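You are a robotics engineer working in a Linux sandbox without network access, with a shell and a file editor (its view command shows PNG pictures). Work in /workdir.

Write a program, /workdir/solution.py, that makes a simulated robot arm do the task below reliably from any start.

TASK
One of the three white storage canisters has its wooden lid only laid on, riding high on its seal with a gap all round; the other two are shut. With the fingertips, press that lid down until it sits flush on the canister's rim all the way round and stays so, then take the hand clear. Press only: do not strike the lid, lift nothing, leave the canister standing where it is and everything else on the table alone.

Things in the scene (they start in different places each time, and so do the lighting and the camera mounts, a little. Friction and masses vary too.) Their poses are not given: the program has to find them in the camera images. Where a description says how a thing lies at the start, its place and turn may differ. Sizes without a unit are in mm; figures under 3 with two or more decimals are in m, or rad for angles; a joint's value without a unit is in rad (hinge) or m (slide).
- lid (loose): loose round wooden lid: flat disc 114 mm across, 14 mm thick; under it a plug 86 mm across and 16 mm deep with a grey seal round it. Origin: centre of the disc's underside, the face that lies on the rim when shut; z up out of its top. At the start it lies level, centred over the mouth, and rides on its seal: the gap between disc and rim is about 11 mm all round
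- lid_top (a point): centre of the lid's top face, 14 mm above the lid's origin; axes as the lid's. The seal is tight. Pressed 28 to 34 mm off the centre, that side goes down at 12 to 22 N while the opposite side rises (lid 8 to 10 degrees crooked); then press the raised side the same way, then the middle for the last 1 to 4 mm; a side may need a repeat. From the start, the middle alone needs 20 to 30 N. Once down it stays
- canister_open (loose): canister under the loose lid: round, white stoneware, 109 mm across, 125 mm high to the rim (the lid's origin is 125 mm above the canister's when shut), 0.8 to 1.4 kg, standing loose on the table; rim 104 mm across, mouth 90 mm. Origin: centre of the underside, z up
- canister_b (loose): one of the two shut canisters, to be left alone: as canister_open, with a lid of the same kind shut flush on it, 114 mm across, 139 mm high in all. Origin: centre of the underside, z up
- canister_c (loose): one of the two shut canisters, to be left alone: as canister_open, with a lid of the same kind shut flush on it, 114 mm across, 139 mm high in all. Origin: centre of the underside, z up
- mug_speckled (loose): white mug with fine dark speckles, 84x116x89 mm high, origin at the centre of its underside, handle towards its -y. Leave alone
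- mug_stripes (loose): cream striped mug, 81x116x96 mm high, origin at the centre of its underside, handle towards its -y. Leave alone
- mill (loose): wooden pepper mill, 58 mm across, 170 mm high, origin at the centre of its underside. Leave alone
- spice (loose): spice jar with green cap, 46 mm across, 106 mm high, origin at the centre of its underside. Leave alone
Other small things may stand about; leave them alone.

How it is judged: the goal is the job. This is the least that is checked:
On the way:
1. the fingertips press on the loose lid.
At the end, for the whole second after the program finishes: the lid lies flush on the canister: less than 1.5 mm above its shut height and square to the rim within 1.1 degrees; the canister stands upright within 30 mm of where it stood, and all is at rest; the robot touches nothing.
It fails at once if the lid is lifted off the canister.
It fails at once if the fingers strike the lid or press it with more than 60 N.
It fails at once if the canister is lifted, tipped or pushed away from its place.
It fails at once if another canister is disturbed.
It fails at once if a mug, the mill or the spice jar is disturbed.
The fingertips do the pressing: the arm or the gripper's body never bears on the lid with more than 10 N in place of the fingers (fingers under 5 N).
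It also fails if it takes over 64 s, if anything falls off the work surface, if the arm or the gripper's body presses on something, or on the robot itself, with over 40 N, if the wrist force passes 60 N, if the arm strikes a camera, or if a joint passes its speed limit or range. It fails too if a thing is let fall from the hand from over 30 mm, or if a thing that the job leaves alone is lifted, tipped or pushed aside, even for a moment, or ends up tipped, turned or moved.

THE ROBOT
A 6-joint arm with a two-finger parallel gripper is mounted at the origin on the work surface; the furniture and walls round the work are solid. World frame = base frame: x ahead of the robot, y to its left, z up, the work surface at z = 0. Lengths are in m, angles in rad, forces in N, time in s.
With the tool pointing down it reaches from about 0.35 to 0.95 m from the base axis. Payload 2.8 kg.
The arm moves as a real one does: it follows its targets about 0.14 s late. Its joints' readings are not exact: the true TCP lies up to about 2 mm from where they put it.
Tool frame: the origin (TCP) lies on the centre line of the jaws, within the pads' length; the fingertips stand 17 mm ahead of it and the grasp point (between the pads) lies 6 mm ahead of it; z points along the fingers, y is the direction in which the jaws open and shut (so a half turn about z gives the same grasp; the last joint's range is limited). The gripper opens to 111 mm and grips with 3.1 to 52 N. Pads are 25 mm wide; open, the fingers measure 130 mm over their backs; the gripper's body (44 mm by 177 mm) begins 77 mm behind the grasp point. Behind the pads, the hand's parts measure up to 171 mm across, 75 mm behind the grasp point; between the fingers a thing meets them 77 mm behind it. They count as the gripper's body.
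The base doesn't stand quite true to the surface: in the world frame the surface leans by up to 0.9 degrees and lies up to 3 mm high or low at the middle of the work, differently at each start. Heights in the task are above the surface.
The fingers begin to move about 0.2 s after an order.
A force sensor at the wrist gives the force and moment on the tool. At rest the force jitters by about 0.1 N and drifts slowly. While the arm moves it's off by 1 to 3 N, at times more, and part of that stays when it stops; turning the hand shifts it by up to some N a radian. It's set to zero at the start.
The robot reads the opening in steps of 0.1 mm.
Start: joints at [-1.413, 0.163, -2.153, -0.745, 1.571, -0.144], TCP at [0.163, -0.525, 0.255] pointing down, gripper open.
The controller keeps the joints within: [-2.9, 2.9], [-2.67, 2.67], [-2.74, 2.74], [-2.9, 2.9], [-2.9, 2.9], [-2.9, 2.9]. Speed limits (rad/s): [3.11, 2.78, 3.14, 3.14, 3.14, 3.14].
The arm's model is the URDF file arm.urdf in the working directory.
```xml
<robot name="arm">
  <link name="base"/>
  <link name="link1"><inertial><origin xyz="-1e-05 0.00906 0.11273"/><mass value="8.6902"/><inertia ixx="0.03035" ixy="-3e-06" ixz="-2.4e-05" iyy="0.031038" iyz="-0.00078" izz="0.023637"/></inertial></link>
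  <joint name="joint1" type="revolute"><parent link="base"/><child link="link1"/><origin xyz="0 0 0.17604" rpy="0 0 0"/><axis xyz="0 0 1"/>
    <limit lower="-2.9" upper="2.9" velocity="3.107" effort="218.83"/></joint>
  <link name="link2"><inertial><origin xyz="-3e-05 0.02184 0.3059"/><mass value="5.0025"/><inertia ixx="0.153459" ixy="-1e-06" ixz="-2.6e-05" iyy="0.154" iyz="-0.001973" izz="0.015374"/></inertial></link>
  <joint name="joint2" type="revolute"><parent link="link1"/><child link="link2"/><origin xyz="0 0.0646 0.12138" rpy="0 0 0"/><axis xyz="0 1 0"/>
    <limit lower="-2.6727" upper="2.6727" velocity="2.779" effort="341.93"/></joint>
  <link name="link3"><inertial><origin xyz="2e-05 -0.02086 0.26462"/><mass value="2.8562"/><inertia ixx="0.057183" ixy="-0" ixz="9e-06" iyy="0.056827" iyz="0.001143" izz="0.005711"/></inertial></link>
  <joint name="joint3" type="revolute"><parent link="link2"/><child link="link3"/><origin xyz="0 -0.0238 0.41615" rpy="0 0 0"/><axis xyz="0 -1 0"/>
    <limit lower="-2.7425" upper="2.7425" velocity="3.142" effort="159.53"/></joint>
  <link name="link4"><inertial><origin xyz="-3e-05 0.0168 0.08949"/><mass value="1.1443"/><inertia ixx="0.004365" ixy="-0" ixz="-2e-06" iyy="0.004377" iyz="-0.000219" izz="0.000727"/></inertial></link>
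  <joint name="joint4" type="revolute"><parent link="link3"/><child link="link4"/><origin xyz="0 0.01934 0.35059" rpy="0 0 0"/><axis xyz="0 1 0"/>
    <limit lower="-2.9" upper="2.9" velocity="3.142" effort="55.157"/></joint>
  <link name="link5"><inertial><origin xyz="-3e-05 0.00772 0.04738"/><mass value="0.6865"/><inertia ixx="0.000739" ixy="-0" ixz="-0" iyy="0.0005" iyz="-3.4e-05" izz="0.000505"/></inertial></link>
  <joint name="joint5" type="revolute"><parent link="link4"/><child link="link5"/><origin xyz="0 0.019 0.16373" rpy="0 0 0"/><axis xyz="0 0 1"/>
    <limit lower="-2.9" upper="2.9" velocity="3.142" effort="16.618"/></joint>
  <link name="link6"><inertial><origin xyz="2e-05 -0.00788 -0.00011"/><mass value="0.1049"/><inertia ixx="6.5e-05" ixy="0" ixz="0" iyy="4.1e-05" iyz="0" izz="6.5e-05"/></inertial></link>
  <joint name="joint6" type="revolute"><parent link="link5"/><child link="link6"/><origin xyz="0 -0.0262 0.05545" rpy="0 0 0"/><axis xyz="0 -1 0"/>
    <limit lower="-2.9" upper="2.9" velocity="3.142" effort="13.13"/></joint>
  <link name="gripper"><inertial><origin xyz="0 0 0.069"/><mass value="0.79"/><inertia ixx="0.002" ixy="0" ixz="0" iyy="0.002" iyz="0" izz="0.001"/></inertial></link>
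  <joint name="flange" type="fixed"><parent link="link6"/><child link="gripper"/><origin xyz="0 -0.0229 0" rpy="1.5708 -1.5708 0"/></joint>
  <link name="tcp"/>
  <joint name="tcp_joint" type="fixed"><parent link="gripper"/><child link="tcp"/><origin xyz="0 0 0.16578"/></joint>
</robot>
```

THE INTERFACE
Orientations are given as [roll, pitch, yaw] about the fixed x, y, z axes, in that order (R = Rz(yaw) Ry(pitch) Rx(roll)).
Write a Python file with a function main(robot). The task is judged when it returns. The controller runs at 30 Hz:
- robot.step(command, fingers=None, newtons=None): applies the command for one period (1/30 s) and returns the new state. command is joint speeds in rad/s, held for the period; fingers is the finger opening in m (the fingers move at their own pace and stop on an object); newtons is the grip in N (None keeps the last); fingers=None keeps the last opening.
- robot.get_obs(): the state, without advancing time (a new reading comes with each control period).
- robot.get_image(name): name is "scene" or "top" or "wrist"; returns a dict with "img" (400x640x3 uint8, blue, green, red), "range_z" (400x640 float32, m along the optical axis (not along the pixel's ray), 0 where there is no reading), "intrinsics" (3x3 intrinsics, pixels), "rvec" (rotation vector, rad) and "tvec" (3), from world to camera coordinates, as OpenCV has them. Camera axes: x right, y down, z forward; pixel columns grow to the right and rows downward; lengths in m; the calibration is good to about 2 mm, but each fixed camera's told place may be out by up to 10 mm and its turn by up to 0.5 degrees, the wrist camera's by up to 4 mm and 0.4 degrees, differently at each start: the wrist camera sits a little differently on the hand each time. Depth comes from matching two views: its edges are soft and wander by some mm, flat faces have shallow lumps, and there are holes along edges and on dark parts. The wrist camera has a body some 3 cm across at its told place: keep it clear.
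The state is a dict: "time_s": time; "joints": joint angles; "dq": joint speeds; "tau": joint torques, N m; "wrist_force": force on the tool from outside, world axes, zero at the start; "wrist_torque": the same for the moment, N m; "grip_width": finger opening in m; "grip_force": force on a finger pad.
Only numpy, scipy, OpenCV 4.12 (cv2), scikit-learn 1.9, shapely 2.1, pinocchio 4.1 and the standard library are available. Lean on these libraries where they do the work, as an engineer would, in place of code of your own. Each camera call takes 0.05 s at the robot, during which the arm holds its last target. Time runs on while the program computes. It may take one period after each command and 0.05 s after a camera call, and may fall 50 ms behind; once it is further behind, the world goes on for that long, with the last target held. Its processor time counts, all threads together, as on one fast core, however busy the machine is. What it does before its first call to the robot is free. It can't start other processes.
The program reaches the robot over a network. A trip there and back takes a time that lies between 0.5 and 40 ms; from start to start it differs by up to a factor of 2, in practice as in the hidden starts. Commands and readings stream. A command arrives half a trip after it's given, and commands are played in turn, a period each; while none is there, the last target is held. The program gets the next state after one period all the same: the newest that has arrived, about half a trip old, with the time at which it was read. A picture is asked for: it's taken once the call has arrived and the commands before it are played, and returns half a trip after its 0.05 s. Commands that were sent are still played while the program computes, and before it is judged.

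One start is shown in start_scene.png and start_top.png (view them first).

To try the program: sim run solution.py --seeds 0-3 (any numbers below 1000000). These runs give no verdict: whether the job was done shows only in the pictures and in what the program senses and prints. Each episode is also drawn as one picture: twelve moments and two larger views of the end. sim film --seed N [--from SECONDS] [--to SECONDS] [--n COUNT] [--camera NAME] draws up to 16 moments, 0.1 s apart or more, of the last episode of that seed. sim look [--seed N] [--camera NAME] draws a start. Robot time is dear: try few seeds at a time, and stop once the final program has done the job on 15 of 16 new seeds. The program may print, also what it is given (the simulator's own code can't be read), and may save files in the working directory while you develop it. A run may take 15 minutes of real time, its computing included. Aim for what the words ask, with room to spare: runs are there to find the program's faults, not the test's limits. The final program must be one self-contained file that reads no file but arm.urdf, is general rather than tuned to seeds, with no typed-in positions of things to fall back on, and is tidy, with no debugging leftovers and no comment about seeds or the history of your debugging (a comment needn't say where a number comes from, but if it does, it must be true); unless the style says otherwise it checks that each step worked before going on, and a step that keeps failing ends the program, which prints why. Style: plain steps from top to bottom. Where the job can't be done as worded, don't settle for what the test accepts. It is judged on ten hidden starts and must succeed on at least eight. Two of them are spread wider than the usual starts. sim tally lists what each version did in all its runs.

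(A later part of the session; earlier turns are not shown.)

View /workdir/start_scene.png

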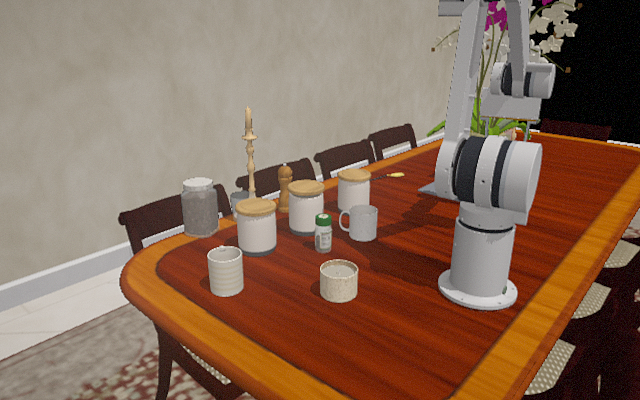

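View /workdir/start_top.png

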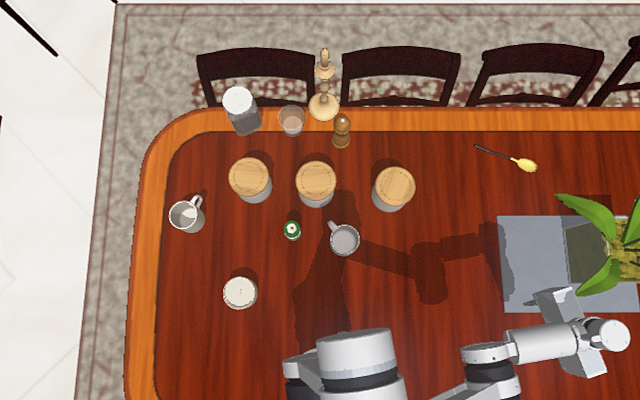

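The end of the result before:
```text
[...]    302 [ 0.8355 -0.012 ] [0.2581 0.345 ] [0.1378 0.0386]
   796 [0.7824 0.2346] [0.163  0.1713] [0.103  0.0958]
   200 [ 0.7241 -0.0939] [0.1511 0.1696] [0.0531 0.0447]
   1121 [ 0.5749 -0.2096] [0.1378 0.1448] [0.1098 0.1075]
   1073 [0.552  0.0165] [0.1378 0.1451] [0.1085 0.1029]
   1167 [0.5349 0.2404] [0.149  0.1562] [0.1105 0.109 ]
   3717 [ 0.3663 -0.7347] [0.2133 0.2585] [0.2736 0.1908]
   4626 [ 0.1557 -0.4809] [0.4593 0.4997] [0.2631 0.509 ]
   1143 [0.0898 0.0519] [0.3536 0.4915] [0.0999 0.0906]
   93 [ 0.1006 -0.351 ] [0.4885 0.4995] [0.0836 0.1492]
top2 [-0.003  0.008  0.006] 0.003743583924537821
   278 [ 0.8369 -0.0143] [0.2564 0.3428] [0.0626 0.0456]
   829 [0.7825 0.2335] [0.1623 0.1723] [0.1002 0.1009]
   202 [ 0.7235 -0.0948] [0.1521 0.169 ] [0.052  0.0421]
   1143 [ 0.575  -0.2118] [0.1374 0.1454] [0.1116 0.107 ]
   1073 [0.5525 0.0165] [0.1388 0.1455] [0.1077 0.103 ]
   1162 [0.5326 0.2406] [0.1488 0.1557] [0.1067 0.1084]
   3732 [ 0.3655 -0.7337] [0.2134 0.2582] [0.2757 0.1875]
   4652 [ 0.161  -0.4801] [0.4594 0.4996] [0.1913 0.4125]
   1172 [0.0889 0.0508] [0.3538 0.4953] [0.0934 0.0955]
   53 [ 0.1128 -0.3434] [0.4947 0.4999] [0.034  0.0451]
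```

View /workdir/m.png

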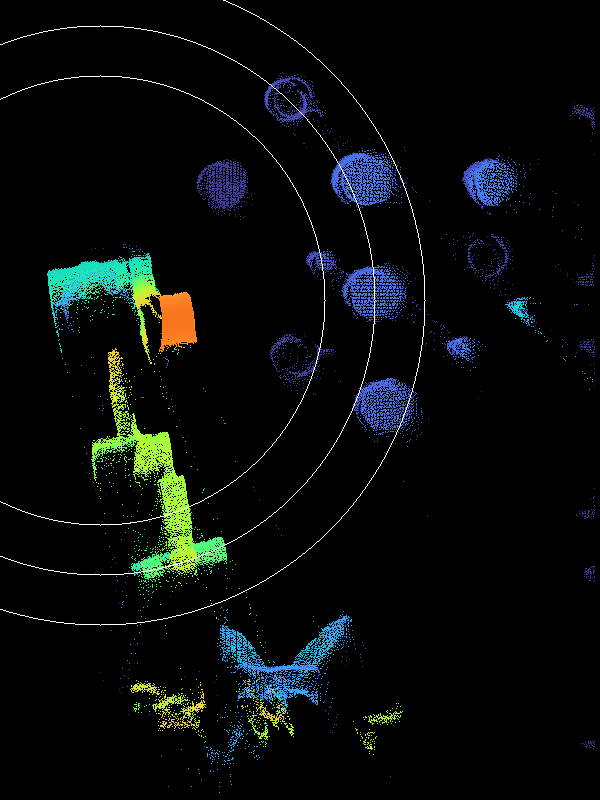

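```bash
cd /workdir; cat > solution.py <<'E'
"""Press the loose lid of a storage canister shut with the closed fingertips."""
from collections import namedtuple

import cv2
import numpy as np
import pinocchio as pin
from scipy import ndimage

DT = 1 / 30
UP = np.array([0.0, 0.0, 1.0])
FINGERTIP = 0.017           # fingertips ahead of the TCP
LID_RADIUS = 0.057
SHUT_HEIGHT = 0.139         # top of a shut lid above the table
LOOSE_HEIGHT = 0.150

TRAVEL_HEIGHT = 0.27        # fingertips above the table between places
LOOK_BACK = 0.05            # the hand stands back so that the fingers do not hide the lid
APPROACH_GAP = 0.008
PRESS_FORCE = 36.0
ABORT_FORCE = 48.0
PRESS_SPEED = 0.004

Lid = namedtuple("Lid", "centre normal height")


class StepFailed(Exception):
    pass


class Arm:
    """Moves the fingertips; keeps track of the joint target that the controller follows."""

    def __init__(self, robot):
        self.model = pin.buildModelFromUrdf("arm.urdf")
        self.data = self.model.createData()
        self.tcp = self.model.getFrameId("tcp")
        self.robot = robot
        self.obs = robot.get_obs()
        self.target = np.array(self.obs["joints"])

    def pose(self, q):
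        pin.framesForwardKinematics(self.model, self.data, q)
        return self.data.oMf[self.tcp] * pin.SE3(np.eye(3), FINGERTIP * UP)

    def tip(self):
        return self.pose(np.array(self.obs["joints"])).translation

    def solve(self, position, rotation):
        goal = pin.SE3(rotation, position - FINGERTIP * rotation[:, 2])
        q = self.target.copy()
        for _ in range(100):
            pin.framesForwardKinematics(self.model, self.data, q)
            error = pin.log6(self.data.oMf[self.tcp].actInv(goal)).vector
            if np.linalg.norm(error) < 1e-6 and np.abs(q).max() < 2.65:
                return q
            jacobian = pin.computeFrameJacobian(self.model, self.data, q, self.tcp)
            change = np.linalg.lstsq(jacobian, error, rcond=None)[0]
            q = q + change / max(1.0, np.abs(change).max() / 0.2)
        raise StepFailed(f"the arm cannot reach {position.round(3)}")

    def step(self, q, **fingers):
        self.obs = self.robot.step((q - self.target) / DT, **fingers)
        self.target = q

    def wait(self, seconds):
        forces = []
        for _ in range(round(seconds / DT)):
            self.step(self.target)
            forces.append(self.obs["wrist_force"])
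        return np.mean(forces, axis=0)

    def swing(self, position, rotation):
        start, goal = self.target, self.solve(position, rotation)
        for s in ramp(np.abs(goal - start).max() / 0.6):
            self.step(start + s * (goal - start))

    def line(self, position, rotation, speed=0.1):
        start, goal = self.pose(self.target), pin.SE3(rotation, position)
        for s in ramp(np.linalg.norm(position - start.translation) / speed):
            pose = pin.SE3.Interpolate(start, goal, s)
            self.step(self.solve(pose.translation, pose.rotation))


def ramp(seconds):
    t = np.linspace(0, 1, round(max(seconds, 0.6) / DT) + 1)[1:]
    return t ** 3 * (10 - 15 * t + 6 * t ** 2)


def hand_rotation(normal, heading):
    side = np.cross(-normal, [np.cos(heading), np.sin(heading), 0.0])
    side /= np.linalg.norm(side)
    return np.column_stack([np.cross(side, -normal), side, -normal])


def point_cloud(image):
    depth, k = image["range_z"], np.asarray(image["intrinsics"])
    v, u = np.indices(depth.shape)
    rays = np.dstack([(u - k[0, 2]) / k[0, 0], (v - k[1, 2]) / k[1, 1], np.ones(depth.shape)])
    points = rays * np.where(depth > 0, depth, np.nan)[..., None]
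    return (points - np.ravel(image["tvec"])) @ cv2.Rodrigues(np.asarray(image["rvec"], float))[0]


def fit_plane(points):
    keep = np.abs(points[:, 2] - np.median(points[:, 2])) < 0.015
    for _ in range(5):
        centre = points[keep].mean(axis=0)
        normal = np.linalg.eigh(np.cov(points[keep].T))[1][:, 0]
        distance = np.abs((points - centre) @ normal)
        keep = distance < 3.5 * np.median(distance[keep])
    return centre, normal * np.sign(normal[2])


def find_lids(image):
    cloud = point_cloud(image)
    origin, up = fit_plane(cloud[np.abs(cloud[..., 2]) < 0.025][::7])
    height = (cloud - origin) @ up
    labels, _ = ndimage.label((height > 0.125) & (height < 0.165))
    lids = []
    for label in np.flatnonzero(np.bincount(labels.ravel())[1:] > 500) + 1:
        blob = labels == label
        points = cloud[blob]
        top = np.median(height[blob])
        spread = 2 * np.sqrt(np.linalg.eigvalsh(np.cov(points[:, :2].T)))
        print(points.mean(0), top, spread, height[blob].std())
        if np.all(np.abs(spread - LID_RADIUS) < 0.008):
            lids.append(Lid(np.median(points, axis=0), up, top))
    return lids, up


def main(robot):
    arm = Arm(robot)
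    lids, up = find_lids(robot.get_image("top"))
    lid = max(lids, key=lambda l: l.height)
    heading = np.arctan2(lid.centre[1], lid.centre[0])
    rotation = hand_rotation(UP, heading)
    arm.step(arm.target, fingers=0.0, newtons=30)
    start = arm.pose(arm.target)
    arm.line(np.r_[start.translation[:2] * 0.9, 0.30], start.rotation)
    look = lid.centre + 0.12 * UP - LOOK_BACK * rotation[:, 0]
    arm.swing(look, rotation)
    arm.wait(0.5)
    robot.get_image("wrist"); robot.get_image("wrist")
    look2 = lid.centre + 0.06 * UP - LOOK_BACK * rotation[:, 0]
    arm.line(look2, rotation)
    arm.wait(0.5)
    c = point_cloud(robot.get_image("wrist"))
    p = c[(np.abs(c[..., 2] - lid.centre[2]) < 0.012) & (np.linalg.norm(c[..., :2] - lid.centre[:2], axis=2) < 0.08)]
    o, n = fit_plane(p)
    p = p[np.abs((p - o) @ n) < 0.002]
    xy, r = cv2.minEnclosingCircle(p[:, :2].astype(np.float32))
    centre = np.r_[xy, o[2]]
    print(centre, r, n, lid)
    position = centre + 0.010 * UP
    arm.line(position, rotation)
    arm.wait(0.4)
    zero = arm.wait(0.3)
    held = 0
    for i in range(450):
        force = (arm.obs["wrist_force"] - zero)[2]
        if force > ABORT_FORCE: break
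        position = position - UP * DT * np.clip((PRESS_FORCE - force) * 0.0002, -PRESS_SPEED, PRESS_SPEED)
        arm.step(arm.solve(position, rotation))
        held += force > PRESS_FORCE - 2
        if held > 30: break
    arm.line(position + 0.02 * UP, rotation, 0.02)
    arm.line(look2, rotation)
    arm.wait(0.5)
    robot.get_image("wrist")
    arm.line(look, rotation)
    arm.wait(0.5)
    robot.get_image("wrist"); robot.get_image("scene")
E
cat > dev/wrap.py <<'E'

_main=main
def main(robot):
    import pickle,time
    class P:
        log=[];imgs=[]
        def step(s,c,**k):
            o=robot.step(c,**k);s.log.append((np.array(c),o));return o
        def get_obs(s):return robot.get_obs()
        def get_image(s,n):
            i=robot.get_image(n);s.imgs.append((n,len(s.log),i));return i
    p=P()
    try:_main(p)
    finally:pickle.dump((p.log,p.imgs),open(f'/workdir/dev/r_{time.time():.2f}.pkl','wb'))
E
cat > dev/run.sh <<'E'
cd /workdir; mkdir -p dev/old; mv dev/r_*.pkl dev/old 2>/dev/null; cat ${2:-solution.py} dev/wrap.py > dev/rec.py; sim run dev/rec.py --seeds $1
E
cat > dev/plot.py <<'E'
import pickle,glob,cv2,numpy as np,sys
sys.path.insert(0,'.');import solution as S
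class R:
    def get_obs(s):return{'joints':np.zeros(6)}
A=S.Arm(R());out=[]
for f in sorted(glob.glob('dev/r_*')):
    log,imgs=pickle.load(open(f,'rb'))
    t=np.array([o['time_s'] for c,o in log]);F=np.array([o['wrist_force'] for c,o in log])
    z=np.array([A.pose(o['joints']).translation for c,o in log])
    qc=log[0][1]['joints']+np.cumsum([c for c,o in log],0)/30;zc=np.array([A.pose(q).translation for q in qc])
    im=np.full((330,1300,3),255,'u1')
    for y in range(0,60,10):cv2.line(im,(0,300-y*5),(1300,300-y*5),(210,)*3);cv2.putText(im,f'{y}N {120+y}mm',(0,300-y*5),0,.4,(0,0,0))
    for x in range(0,int(t[-1]),2):cv2.putText(im,str(x),(int(x/t[-1]*1300),325),0,.4,(0,0,0))
    for y,c in((F[:,2],(0,0,255)),(F[:,0],(0,180,0)),(F[:,1],(0,180,180)),(z[:,2]*1e3-120,(255,0,0)),(zc[:,2]*1e3-120,(255,150,150))):
        cv2.polylines(im,[np.c_[t/t[-1]*1300,300-y*5].astype('i4')],False,c)
    out.append(im)
cv2.imwrite('m.png',np.vstack(out))
E
sh dev/run.sh 0-1; python3 dev/plot.py
```

View /workdir/m.png

```text
seed 0: ran (20.69 s)
  peaks (forces smoothed over 0.04 s; joint_speed as a share of its limit): {'wrist_N': 38.67, 'joint_speed': 0.36}
  printed:
    [ 0.57522745 -0.21196112  0.13977481] 0.1377426591115648 [0.05258313 0.05455818] 0.003919793955381616
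    [0.55260864 0.01631731 0.14316558] 0.13940487670153304 [0.05173704 0.05456445] 0.00403559392233474
    [0.53460277 0.23890436 0.15403424] 0.14901001174264836 [0.05186767 0.0548943 ] 0.005622788433736766
    [0.52957708 0.24208109 0.15549532] 0.05617651343345642 [ 0.00162747 -0.01657463  0.99986131] Lid(centre=array([0.53409513, 0.23840013, 0.15510513]), normal=array([ 0.00305404, -0.00797958,  0.9999635 ]), height=np.float64(0.14901001174264836))
seed 1: ran (20.47 s)
  peaks (forces smoothed over 0.04 s; joint_speed as a share of its limit): {'wrist_N': 37.51, 'joint_speed': 0.36}
  printed:
    [ 0.6291479  -0.17055131  0.13909652] 0.1482780836741048 [0.05296487 0.05882811] 0.0055358854726543566
    [0.57652264 0.16507358 0.1321996 ] 0.13848185569910704 [0.05157125 0.0571521 ] 0.004036457095459341
    [ 0.56348289 -0.01524399  0.13141301] 0.13803422164606732 [0.05112524 0.0557472 ] 0.003901861352819854
    [ 0.6395064  -0.18367654  0.14953511] 0.055774521082639694 [ 0.00967571 -0.00288482  0.99994903] Lid(centre=array([ 0.62885717, -0.17012615,  0.14016278]), normal=array([ 0.01571248, -0.00445869,  0.99986661]), height=np.float64(0.1482780836741048))
seed 0 drawn, picture: /workdir/pics/film_5_0.png
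seed 1 drawn, picture: /workdir/pics/film_5_1.png
2 run
```

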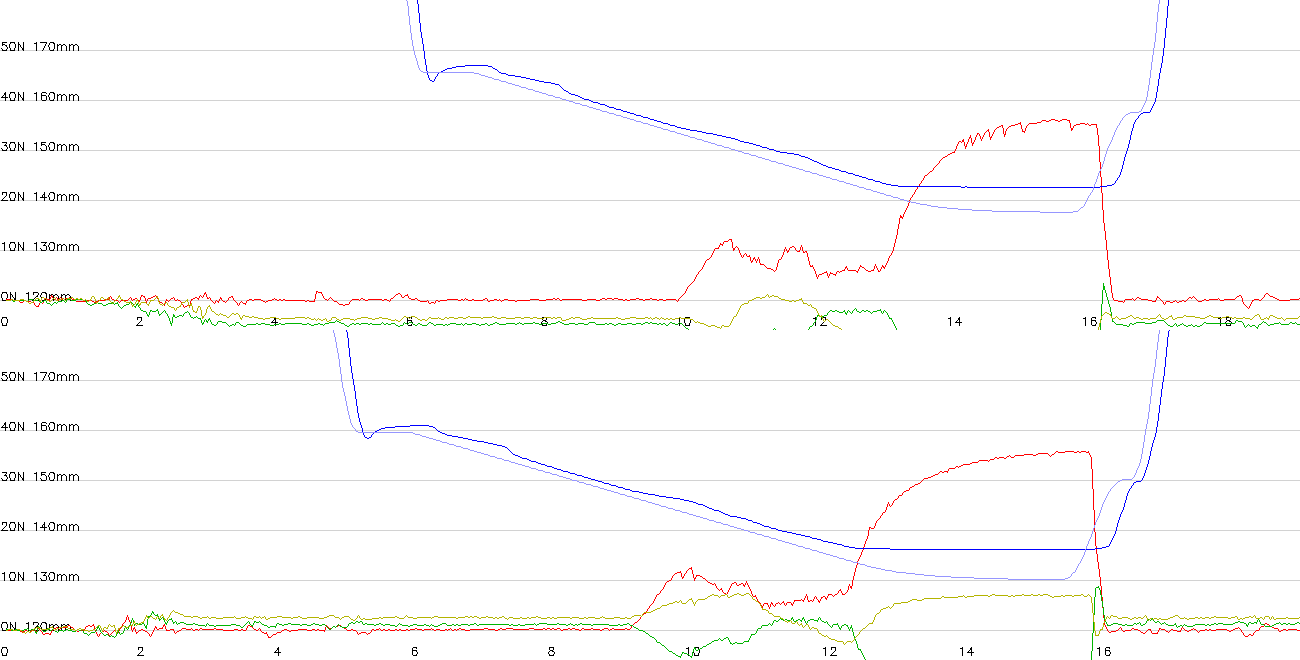

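View /workdir/pics/film_5_1.png

```bash
cd /workdir; cat > dev/c.py <<'E'
import pickle,glob,cv2,numpy as np,sys
np.set_printoptions(precision=2,suppress=True,linewidth=150)
sys.path.insert(0,'.');import solution as S
class R:
    def get_obs(s):return{'joints':np.zeros(6)}
A=S.Arm(R());out=[]
for f in sorted(glob.glob('dev/r_*')):
    log,imgs=pickle.load(open(f,'rb'))
    qc=log[0][1]['joints']+np.cumsum([c for c,o in log],0)/30
    for i in range(200,len(log)-60,9):
        o=log[i][1];p=A.pose(o['joints']).translation
        print(round(o['time_s'],1),o['wrist_force'],o['wrist_torque'],p*1e3,(p-A.pose(qc[i]).translation)*1e3,o['grip_width'])
    row=[]
    for n,k,im in imgs:
        if n!='wrist':continue
        c=S.point_cloud(im);o,up=S.fit_plane(c[abs(c[...,2])<.025][::7]);H=(c-o)@up
        top=np.median(H[130:170,320:340][np.isfinite(H[130:170,320:340])]);print(up*57.3,top*1e3)
        h=cv2.applyColorMap(np.nan_to_num(np.clip(np.where(H>.05,H-top,H)/.006*255+128,0,255)).astype('u1'),cv2.COLORMAP_TURBO)
        row.append(cv2.resize(np.vstack([im['img'],h]),None,fx=.6,fy=.6))
    out.append(np.hstack(row[1:]))
cv2.imwrite('m.png',np.vstack(out))
E
python3 dev/c.py
```

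View /workdir/m.png

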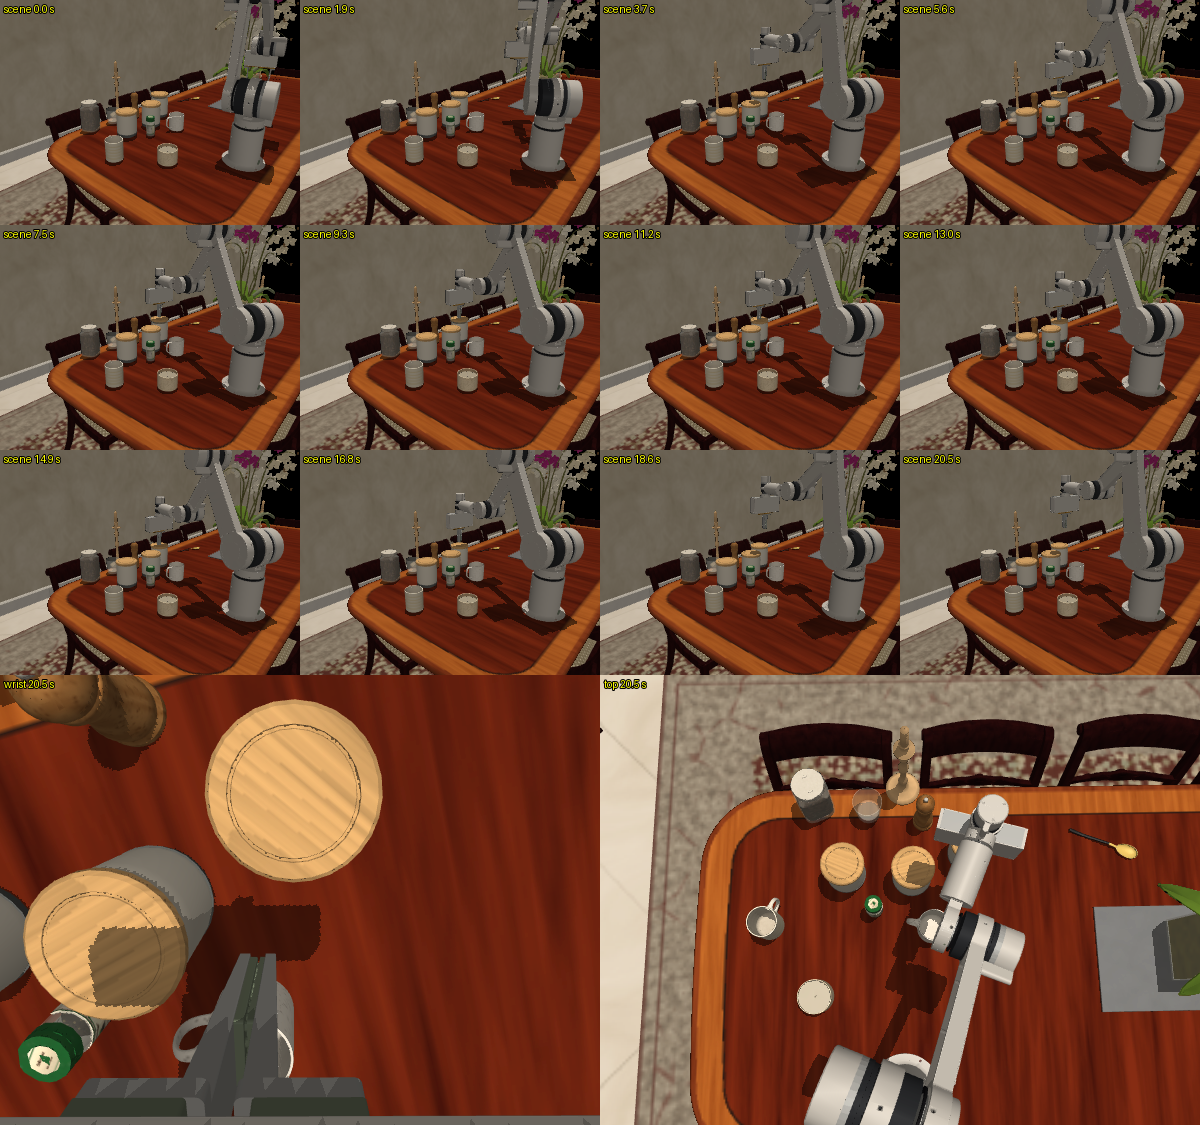

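```text
7.0 [-4.68 -3.49  0.05] [-0.12  0.17  0.05] [530.13 242.24 166.88] [0.55 0.16 1.38] 0.000512
7.3 [-4.95 -3.37 -0.11] [-0.12  0.17  0.05] [530.44 242.34 166.42] [0.87 0.26 2.13] 0.000512
7.6 [-4.73 -3.64 -0.05] [-0.13  0.15  0.05] [530.7  242.41 164.84] [1.12 0.33 1.75] 0.000512
7.9 [-4.56 -3.59  0.07] [-0.14  0.16  0.04] [531.17 242.56 164.06] [1.6  0.48 2.17] 0.000512
8.2 [-4.65 -3.48  0.22] [-0.13  0.16  0.04] [531.64 242.7  163.24] [2.06 0.61 2.55] 0.000512
8.5 [-4.66 -3.68  0.04] [-0.11  0.15  0.05] [530.42 242.33 161.  ] [0.84 0.25 1.51] 0.000512
8.8 [-4.6  -3.64  0.03] [-0.12  0.15  0.04] [530.14 242.25 159.57] [0.57 0.16 1.28] 0.000512
9.1 [-5.   -3.67  0.21] [-0.13  0.16  0.05] [530.07 242.23 158.32] [0.5  0.14 1.22] 0.000512
9.4 [-4.98 -3.53  0.17] [-0.11  0.15  0.05] [530.06 242.22 157.11] [0.49 0.14 1.21] 0.000512
9.7 [-4.63 -3.56  0.07] [-0.12  0.16  0.06] [530.06 242.22 155.9 ] [0.48 0.14 1.21] 0.000512
10.0 [-4.87 -3.62  0.14] [-0.13  0.17  0.05] [530.06 242.22 154.7 ] [0.49 0.14 1.21] 0.000512
10.3 [-6.81 -4.52  4.38] [-0.21  0.57  0.07] [530.27 242.29 153.82] [0.7  0.21 1.53] 0.000512
10.6 [-9.96 -5.37 10.27] [-0.51  1.21  0.05] [530.55 242.36 153.06] [0.97 0.28 1.97] 0.000512
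10.9 [-10.8   -3.14  10.79] [-0.03  1.34  0.06] [530.64 242.47 152.09] [1.06 0.39 2.2 ] 0.000512
11.2 [-7.53  0.41  7.48] [0.65 0.68 0.07] [530.87 242.6  150.98] [1.3  0.52 2.29] 0.000512
11.5 [-6.03  0.64  6.07] [0.72 0.4  0.06] [530.92 242.61 149.73] [1.34 0.53 2.24] 0.000512
11.8 [-7.82 -0.19  9.66] [0.51 0.83 0.09] [531.23 242.7  149.01] [1.66 0.62 2.72] 0.000512
12.1 [-3.16 -2.38  4.26] [ 0.08 -0.11  0.08] [531.08 242.55 147.47] [1.51 0.47 2.38] 0.000512
12.4 [-2.35 -5.39  5.67] [-0.54 -0.34  0.07] [530.97 242.41 146.04] [1.4  0.33 2.14] 0.000512
12.7 [-2.39 -6.74  5.42] [-0.78 -0.38  0.06] [530.94 242.37 144.81] [1.36 0.29 2.12] 0.000512
13.0 [-2.15 -6.72  5.67] [-0.77 -0.39  0.06] [530.99 242.3  143.64] [1.42 0.22 2.15] 0.000512
13.3 [-8.36 -9.95 14.7 ] [-1.37  0.91  0.09] [531.21 242.21 142.79] [1.63 0.13 2.49] 0.000512
13.6 [-13.12  -7.09  22.67] [-0.77  1.92  0.07] [531.81 242.53 142.68] [2.23 0.44 3.42] 0.000512
13.9 [-14.29  -6.95  27.2 ] [-0.76  2.18  0.05] [532.42 242.73 142.64] [2.85 0.65 4.05] 0.000512
14.2 [-16.46  -7.96  31.65] [-0.94  2.62  0.05] [532.8  242.84 142.6 ] [3.23 0.76 4.44] 0.000512
14.5 [-17.05  -8.28  33.05] [-1.04  2.75  0.06] [533.03 242.9  142.58] [3.46 0.82 4.67] 0.000512
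14.8 [-17.64  -8.33  34.68] [-1.04  2.86  0.06] [533.18 242.95 142.57] [3.61 0.87 4.82] 0.000512
15.1 [-17.94  -8.23  35.42] [-1.05  2.92  0.06] [533.26 242.98 142.57] [3.68 0.9  4.91] 0.000512
15.4 [-17.76  -8.19  35.6 ] [-1.01  2.87  0.06] [533.33 243.   142.57] [3.75 0.92 4.98] 0.000512
15.7 [-18.32  -8.4   35.94] [-1.04  2.96  0.06] [533.34 243.   142.57] [3.76 0.92 4.98] 0.000512
16.0 [-16.08  -7.63  35.22] [-0.9   2.53  0.06] [533.36 243.01 142.56] [3.78 0.93 4.26] 0.000512
16.3 [-2.4  -3.23 23.12] [ 0.03 -0.26  0.05] [533.22 242.96 142.64] [ 3.65  0.88 -3.7 ] 0.000512
16.6 [-4.95 -3.8  -0.32] [-0.11  0.16  0.03] [526.93 241.08 145.89] [-2.64 -1.01 -9.96] 0.000512
16.9 [-4.46 -3.83  0.14] [-0.13  0.16  0.05] [529.48 241.85 157.3 ] [ 0.18 -0.08 -0.67] 0.000512
[ 0.08 -0.98 57.29] 150.86078427233699
[ 0.09 -0.98 57.29] 150.9022820208844
[ 0.09 -0.98 57.29] 150.89220673805156
[ 0.08 -0.98 57.29] 139.4459643636769
[ 0.08 -0.98 57.29] 139.45956362819476
7.0 [1.14 2.31 0.07] [0.03 0.   0.03] [ 640.97 -184.29  157.7 ] [ 1.46 -0.61  2.29] 0.000512
7.3 [1.07 2.53 0.33] [ 0.03 -0.01  0.04] [ 641.33 -184.45  156.84] [ 1.82 -0.76  2.64] 0.000512
7.6 [0.96 2.54 0.06] [ 0.01 -0.01  0.06] [ 640.24 -183.99  154.56] [ 0.73 -0.31  1.55] 0.000512
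7.9 [1.25 2.36 0.11] [ 0.03 -0.01  0.04] [ 640.02 -183.9   153.16] [ 0.51 -0.22  1.35] 0.000512
8.2 [ 1.04  2.53 -0.03] [ 0.02 -0.    0.04] [ 639.97 -183.88  151.91] [ 0.46 -0.2   1.31] 0.000512
8.5 [1.09 2.3  0.26] [0.02 0.01 0.04] [ 639.96 -183.87  150.7 ] [ 0.45 -0.19  1.3 ] 0.000512
8.8 [1.17 2.61 0.18] [ 0.   -0.    0.04] [ 639.96 -183.87  149.5 ] [ 0.45 -0.19  1.29] 0.000512
9.1 [1.15 2.23 0.11] [ 0.02 -0.01  0.05] [ 639.96 -183.87  148.3 ] [ 0.45 -0.19  1.3 ] 0.000512
9.4 [-0.29  3.42  3.22] [0.18 0.3  0.02] [ 640.1  -183.93  147.34] [ 0.59 -0.25  1.54] 0.000512
9.7 [-3.39  4.88  8.62] [0.45 0.89 0.02] [ 640.38 -184.03  146.63] [ 0.87 -0.35  2.03] 0.000512
10.0 [-4.71  5.33 11.3 ] [0.51 1.1  0.03] [ 640.62 -184.13  145.92] [ 1.11 -0.45  2.51] 0.000512
10.3 [-3.29  6.33 10.03] [0.74 0.82 0.03] [ 640.67 -184.1   144.71] [ 1.16 -0.42  2.5 ] 0.000512
10.6 [-1.53  7.02  7.07] [0.87 0.51 0.05] [ 640.4  -183.95  143.05] [ 0.89 -0.27  2.05] 0.000512
10.9 [-2.3   7.21  9.67] [0.9  0.67 0.04] [ 640.55 -184.02  142.09] [ 1.04 -0.34  2.29] 0.000512
11.2 [0.88 3.9  5.28] [0.28 0.02 0.05] [ 640.5  -184.06  140.6 ] [ 0.99 -0.38  2.  ] 0.000512
11.5 [1.97 1.56 5.55] [-0.16 -0.18  0.03] [ 640.65 -184.18  139.53] [ 1.14 -0.5   2.13] 0.000512
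11.8 [1.96 0.89 5.66] [-0.34 -0.23  0.03] [ 640.87 -184.3   138.62] [ 1.37 -0.62  2.42] 0.000512
12.1 [ 1.11 -1.54  7.17] [-0.79  0.01  0.01] [ 640.99 -184.44  137.59] [ 1.49 -0.76  2.59] 0.000512
12.4 [-0.12 -2.32  9.12] [-0.93  0.3   0.06] [ 641.07 -184.6   136.58] [ 1.57 -0.92  2.78] 0.000512
12.7 [-7.91  1.33 20.55] [-0.18  2.    0.02] [ 641.41 -184.78  136.27] [ 1.9  -1.1   3.64] 0.000512
13.0 [-7.69  4.29 24.65] [0.45 1.94 0.01] [ 642.01 -184.93  136.2 ] [ 2.5  -1.25  4.38] 0.000512
13.3 [-8.46  5.81 28.43] [0.73 2.15 0.  ] [ 642.45 -185.09  136.16] [ 2.94 -1.4   4.91] 0.000512
13.6 [-8.82  6.3  30.69] [ 0.83  2.24 -0.  ] [ 642.75 -185.2   136.15] [ 3.24 -1.52  5.29] 0.000512
13.9 [-9.21  6.44 32.29] [0.87 2.31 0.01] [ 642.94 -185.29  136.13] [ 3.44 -1.61  5.54] 0.000512
14.2 [-9.66  6.72 33.49] [0.89 2.36 0.01] [ 643.09 -185.34  136.12] [ 3.58 -1.66  5.72] 0.000512
14.5 [-9.68  7.01 34.16] [ 0.93  2.4  -0.01] [ 643.18 -185.38  136.11] [ 3.68 -1.7   5.84] 0.000512
14.8 [-9.76  6.79 34.59] [0.94 2.42 0.  ] [ 643.25 -185.41  136.11] [ 3.75 -1.73  5.93] 0.000512
15.1 [-9.87  6.88 34.99] [0.96 2.45 0.01] [ 643.3  -185.43  136.1 ] [ 3.8  -1.75  5.99] 0.000512
15.4 [-9.91  6.63 35.31] [ 0.91  2.45 -0.01] [ 643.33 -185.45  136.1 ] [ 3.83 -1.77  6.03] 0.000512
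15.7 [-10.44   6.93  35.54] [ 0.93  2.51 -0.  ] [ 643.34 -185.45  136.1 ] [ 3.84 -1.77  4.3 ] 0.000512
16.0 [ 8.39 -1.18 17.55] [-0.66 -1.39  0.03] [ 642.97 -185.32  136.27] [ 3.46 -1.64 -5.04] 0.000512
16.3 [ 1.22  2.72 -0.11] [ 0.01 -0.    0.05] [ 637.47 -182.97  140.18] [-2.04  0.71 -9.17] 0.000512
16.6 [1.15 2.39 0.07] [ 0.02 -0.02  0.04] [ 639.12 -183.67  149.66] [ 1.49 -0.83 -1.99] 0.000512
16.9 [ 1.74  2.07 -0.74] [ 0.   -0.01  0.03] [ 629.25 -179.51  161.12] [ 21.41 -10.13 -15.87] 0.000512
[ 0.53 -0.16 57.3 ] 149.7185948435532
[ 0.53 -0.16 57.3 ] 149.77608898924157
[ 0.53 -0.16 57.3 ] 149.81225413932003
[ 0.53 -0.16 57.3 ] 138.61575103935115
[ 0.54 -0.16 57.3 ] 138.59888068715233
```

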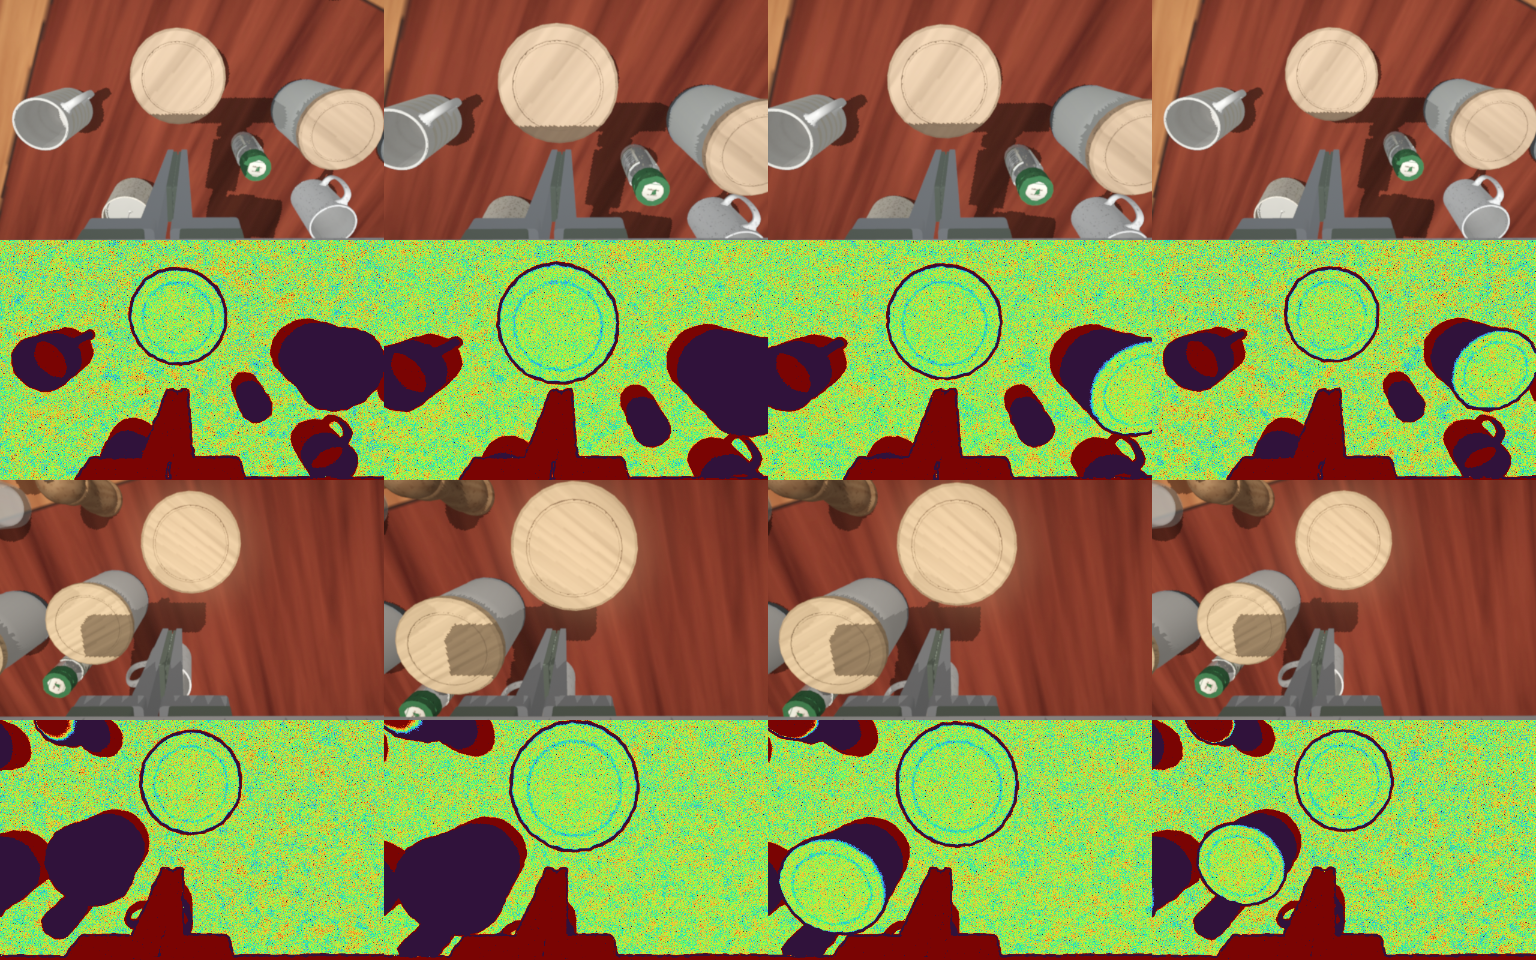

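```bash
cd /workdir; cat > solution.py <<'E'
"""Press the loose lid of a storage canister shut with the closed fingertips.

The top camera finds the lids and the wrist camera measures each from close by.
The one that stands high is pressed under force control, then measured against
the shut ones, and pressed again if it is not flush.
"""
from collections import namedtuple

import cv2
import numpy as np
import pinocchio as pin
from scipy import ndimage
from shapely import MultiPoint

# Units: m, rad, N, s.
DT = 1 / 30
UP = np.array([0.0, 0.0, 1.0])
FINGERTIP = 0.017               # fingertips ahead of the TCP
JOINT_RANGE = 2.65              # inside the range of every joint
BUMP_FORCE = 18.0               # a change this large in a free move is a collision

LID_RADIUS = 0.057
LID_HEIGHTS = (0.127, 0.168)    # band above the table that holds a lid's top, shut or not
LOOSE_GAP = 0.004               # a loose lid stands at least this far above the shut ones
FLUSH_GAP = 0.0007
FLUSH_TILT = np.radians(0.5)

TRAVEL_HEIGHT = 0.30
LOOK_HEIGHT = 0.12              # fingertips above a lid while it is measured
LOOK_BACK = 0.04                # the hand stands back so that the fingers do not hide the lid
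HOVER = 0.015
SIDE_OFFSET = 0.031             # where a crooked lid is pressed, from its centre

PRESS_FORCE = 35.0
ABORT_FORCE = 48.0
HOLD_TIME = 0.7
MAX_STROKE = 0.045
MAX_SIDESTEP = 0.010
ADMITTANCE = np.array([0.0009, 0.0009, 0.00018])    # m/s per N of force error
LAST_PRESS_TIME = 45.0          # a press begun later might overrun the time allowed

Lid = namedtuple("Lid", "centre normal table_normal height tilt")


class StepFailed(Exception):
    """A step did not work; the message says why."""


# ---------------------------------------------------------------- motion

class Arm:
    """Moves the fingertips, keeping track of the joint target that the controller follows."""

    def __init__(self, robot):
        self.model = pin.buildModelFromUrdf("arm.urdf")
        self.data = self.model.createData()
        self.tcp = self.model.getFrameId("tcp")
        self.robot = robot
        self.obs = robot.get_obs()
        self.target = np.array(self.obs["joints"])

    def pose(self):
        """Commanded pose of the fingertips."""
        pin.framesForwardKinematics(self.model, self.data, self.target)
        return self.data.oMf[self.tcp] * pin.SE3(np.eye(3), FINGERTIP * UP)

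    def solve(self, position, rotation):
        """Joint angles near the present ones that put the fingertips at a pose."""
        goal = pin.SE3(rotation, position - FINGERTIP * rotation[:, 2])
        q = self.target
        for _ in range(100):
            pin.framesForwardKinematics(self.model, self.data, q)
            error = pin.log6(self.data.oMf[self.tcp].actInv(goal)).vector
            if np.linalg.norm(error) < 1e-6 and np.abs(q).max() < JOINT_RANGE:
                return q
            jacobian = pin.computeFrameJacobian(self.model, self.data, q, self.tcp)
            change = np.linalg.lstsq(jacobian, error, rcond=None)[0]
            q = q + change / max(1.0, np.abs(change).max() / 0.2)
        raise StepFailed(f"the arm cannot reach {position.round(3)}")

    def step(self, q, **gripper):
        """Command joint angles for one period; returns the wrist force."""
        self.obs = self.robot.step((q - self.target) / DT, **gripper)
        self.target = q
        return np.array(self.obs["wrist_force"])

    def wait(self, seconds):
        """Stand still; returns the mean wrist force."""
        return np.mean([self.step(self.target) for _ in range(round(seconds / DT))], axis=0)

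    def follow(self, path):
        """Play a joint path that should touch nothing."""
        before = np.array(self.obs["wrist_force"])
        for q in path:
            if np.linalg.norm(self.step(q) - before) > BUMP_FORCE:
                raise StepFailed("the hand bumped into something")

    def swing(self, position, rotation, speed=0.5):
        """Move along a straight line in joint space."""
        start, change = self.target, self.solve(position, rotation) - self.target
        self.follow(start + s * change for s in ramp(np.abs(change).max() / speed))

    def line(self, position, speed=0.09):
        """Move the fingertips along a straight line without turning the hand."""
        start = self.pose()
        change = position - start.translation
        self.follow(self.solve(start.translation + s * change, start.rotation)
                    for s in ramp(np.linalg.norm(change) / speed))


def ramp(seconds):
    """Minimum-jerk progress up to 1, one value per period."""
    t = np.linspace(0, 1, round(max(seconds, 0.7) / DT) + 1)[1:]
    return t ** 3 * (10 - 15 * t + 6 * t ** 2)


def hand_rotation(place):
    """Fingers straight down, wrist camera on the side away from the base."""
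    return pin.rpy.rpyToMatrix(np.pi, 0.0, np.arctan2(place[1], place[0]))


# ---------------------------------------------------------------- vision

def fit_plane(points):
    """A point of the roughly level plane that most points lie on, its normal, and those points."""
    if len(points) < 500:
        raise StepFailed("too few depth readings to fit a surface")
    keep = np.abs(points[:, 2] - np.median(points[:, 2])) < 0.015
    for _ in range(5):
        origin = points[keep].mean(axis=0)
        normal = np.linalg.eigh(np.cov(points[keep].T))[1][:, 0]
        distance = np.abs((points - origin) @ normal)
        keep = distance < 4 * np.median(distance[keep])
    return origin, normal * np.sign(normal[2]), points[keep]


def survey(image):
    """World point of each pixel, the table's plane, and the pixels that lie at lid height."""
    depth, k = image["range_z"], np.asarray(image["intrinsics"])
    v, u = np.indices(depth.shape)
    rays = np.dstack([(u - k[0, 2]) / k[0, 0], (v - k[1, 2]) / k[1, 1], np.ones(depth.shape)])
    points = rays * np.where(depth > 0, depth, np.nan)[..., None]
    cloud = (points - np.ravel(image["tvec"])) @ cv2.Rodrigues(np.asarray(image["rvec"], float))[0]
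    table, table_normal, _ = fit_plane(cloud[np.abs(cloud[..., 2]) < 0.025][::7])
    height = (cloud - table) @ table_normal
    return cloud, table, table_normal, (height > LID_HEIGHTS[0]) & (height < LID_HEIGHTS[1])


def find_lids(robot):
    """Rough centres of the three lids: the widest discs at lid height under the top camera."""
    for _ in range(3):
        image = robot.get_image("top")
        cloud, table, table_normal, at_lid_height = survey(image)
        room = ndimage.distance_transform_edt(ndimage.binary_closing(at_lid_height, np.ones((3, 3))))
        pixel_size = image["range_z"] / image["intrinsics"][0][0]
        radius = np.where(at_lid_height, room * pixel_size, 0.0)
        centres = []
        while len(centres) < 3 and radius.max() > 0.7 * LID_RADIUS:
            peak = cloud[np.unravel_index(radius.argmax(), radius.shape)]
            disc = at_lid_height & (np.linalg.norm(cloud - peak, axis=2) < LID_RADIUS)
            radius[disc] = 0.0
            centre = np.median(cloud[disc], axis=0)
            if (centre - table) @ table_normal < LID_HEIGHTS[1] - 0.011:
                centres.append(centre)
        if len(centres) == 3:
            return sorted(centres, key=lambda centre: centre[1])
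    raise StepFailed(f"the top camera shows {len(centres)} lids, not three")


def measure_lid(arm, place):
    """Hover over the lid that is near a place and measure it with the wrist camera."""
    rotation = hand_rotation(place)
    arm.swing(place + LOOK_HEIGHT * UP - LOOK_BACK * rotation[:, 0], rotation)
    for _ in range(3):
        arm.wait(0.5)
        cloud, table, table_normal, at_lid_height = survey(arm.robot.get_image("wrist"))
        near = np.linalg.norm(cloud[..., :2] - place[:2], axis=2) < 1.5 * LID_RADIUS
        labels, _ = ndimage.label(ndimage.binary_opening(at_lid_height & near))
        largest = np.bincount(labels.ravel(), minlength=2)[1:].argmax() + 1
        origin, normal, face = fit_plane(cloud[labels == largest])
        outline = MultiPoint(face[cv2.convexHull(face[:, :2].astype(np.float32),
                                                 returnPoints=False).ravel(), :2]).convex_hull
        if abs(np.sqrt(outline.area / np.pi) - LID_RADIUS) < 0.005:
            centre = np.array([outline.centroid.x, outline.centroid.y, 0.0])
            centre[2] = (origin - centre) @ normal / normal[2]
            tilt = np.arccos(min(1.0, normal @ table_normal))
            return Lid(centre, normal, table_normal, (centre - table) @ table_normal, tilt)
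    raise StepFailed(f"the wrist camera shows no whole lid near {place.round(3)}")


# ---------------------------------------------------------------- pressing

def press_spot(lid):
    """The middle of a level lid, the raised side of a crooked one."""
    if lid.tilt < 2 * FLUSH_TILT:
        return lid.centre
    uphill = lid.table_normal - (lid.table_normal @ lid.normal) * lid.normal
    return lid.centre + SIDE_OFFSET * uphill / np.linalg.norm(uphill)


def press(arm, spot):
    """Lean on a spot until the force holds at PRESS_FORCE, then let go and rise.

    The hand gives way to sideways force, so that the arm's flex does not shove the canister.
    """
    hover = spot + HOVER * UP
    arm.line(hover)
    arm.wait(0.4)
    zero = arm.wait(0.3)
    rotation = arm.pose().rotation

    def comply(force, wanted):
        position = arm.pose().translation + DT * ADMITTANCE * (force - wanted * UP)
        position[:2] = np.clip(position[:2], spot[:2] - MAX_SIDESTEP, spot[:2] + MAX_SIDESTEP)
        return arm.step(arm.solve(position, rotation)) - zero

    force, held, fault = np.zeros(3), 0.0, None
    deadline = arm.obs["time_s"] + 12.0
    while held < HOLD_TIME and not fault:
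        force = comply(force, PRESS_FORCE)
        held = held + DT if force[2] > PRESS_FORCE - 3.0 else 0.0
        if np.linalg.norm(force) > ABORT_FORCE:
            fault = "the force on the lid rose too high"
        elif hover[2] - arm.pose().translation[2] > MAX_STROKE or arm.obs["time_s"] > deadline:
            fault = "the press met no firm stop"

    while force[2] > 2.0 and arm.pose().translation[2] < hover[2]:
        force = comply(force, -PRESS_FORCE / 2)
    arm.line(arm.pose().translation + 0.04 * UP, speed=0.05)
    if fault:
        raise StepFailed(fault)


# ---------------------------------------------------------------- the job

def shut_the_lid(robot):
    arm = Arm(robot)

    # 1. Find the lids while the arm is out of the picture.
    places = find_lids(robot)

    # 2. Close the fingers; rise and draw in for the swing across the table.
    arm.step(arm.target, fingers=0.0, newtons=30.0)
    arm.line(np.append(0.9 * arm.pose().translation[:2], TRAVEL_HEIGHT))

    # 3. Measure all three. The highest is the loose one; the others show the shut height.
    *shut, loose = sorted((measure_lid(arm, place) for place in places), key=lambda lid: lid.height)
    shut_height = np.mean([lid.height for lid in shut])
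    if loose.height - shut[-1].height < LOOSE_GAP:
        raise StepFailed("no lid stands clearly higher than the other two")
    if arm.obs["grip_width"] > 0.003:
        raise StepFailed("the fingers did not close")
    print(f"Loose lid at {loose.centre.round(3)}, {1000 * (loose.height - shut_height):.1f} mm high.")

    # 4. Press and measure until the lid is flush. Measuring leaves the hand clear.
    lid = measure_lid(arm, loose.centre)
    while lid.height - shut_height > FLUSH_GAP or lid.tilt > FLUSH_TILT:
        if arm.obs["time_s"] > LAST_PRESS_TIME:
            raise StepFailed("the lid is still not flush and there is no time for another press")
        press(arm, press_spot(lid))
        lid = measure_lid(arm, lid.centre)
        shift = np.linalg.norm(lid.centre[:2] - loose.centre[:2])
        print(f"Pressed: gap {1000 * (lid.height - shut_height):.2f} mm, "
              f"tilt {np.degrees(lid.tilt):.2f} deg, moved {1000 * shift:.1f} mm.")
        if shift > 0.015:
            raise StepFailed("the canister is sliding")
    print("The lid is flush and the hand is clear.")


def main(robot):
    try:
        shut_the_lid(robot)
    except StepFailed as reason:
        print(f"Stopped: {reason}.")
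E
python3 - <<'E'
import re
s=open('/workdir/dev/plot.py').read()
s=s.replace("A=S.Arm(R());out=[]","A=S.Arm(R());out=[]\ndef P(q):\n    A.target=q;return A.pose()").replace("A.pose(o['joints'])","P(o['joints'])").replace("A.pose(q).t","P(q).t").replace("(F[:,0],","(F[:,0]+20,").replace("(F[:,1],","(F[:,1]+20,")
open('/workdir/dev/plot.py','w').write(s)
E
sh dev/run.sh 2-4; python3 dev/plot.py
```

View /workdir/m.png

```text
seed 2: ran (20.71 s)
  peaks (forces smoothed over 0.04 s; joint_speed as a share of its limit): {'wrist_N': 57.77, 'joint_speed': 0.3}
  printed:
    Loose lid at [0.526 0.079 0.15 ], 11.1 mm high.
    Stopped: the force on the lid rose too high.
seed 3: ran (20.66 s)
  peaks (forces smoothed over 0.04 s; joint_speed as a share of its limit): {'wrist_N': 48.88, 'joint_speed': 0.3}
  printed:
    Loose lid at [ 0.47  -0.13   0.149], 11.1 mm high.
    Stopped: the force on the lid rose too high.
seed 4: ran (19.94 s)
  peaks (forces smoothed over 0.04 s; joint_speed as a share of its limit): {'wrist_N': 51.61, 'joint_speed': 0.3}
  printed:
    Loose lid at [0.532 0.048 0.15 ], 11.1 mm high.
    Stopped: the force on the lid rose too high.
seed 2 drawn, picture: /workdir/pics/film_8_2.png
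seed 3 drawn, picture: /workdir/pics/film_8_3.png
seed 4 drawn, picture: /workdir/pics/film_8_4.png
3 run
```

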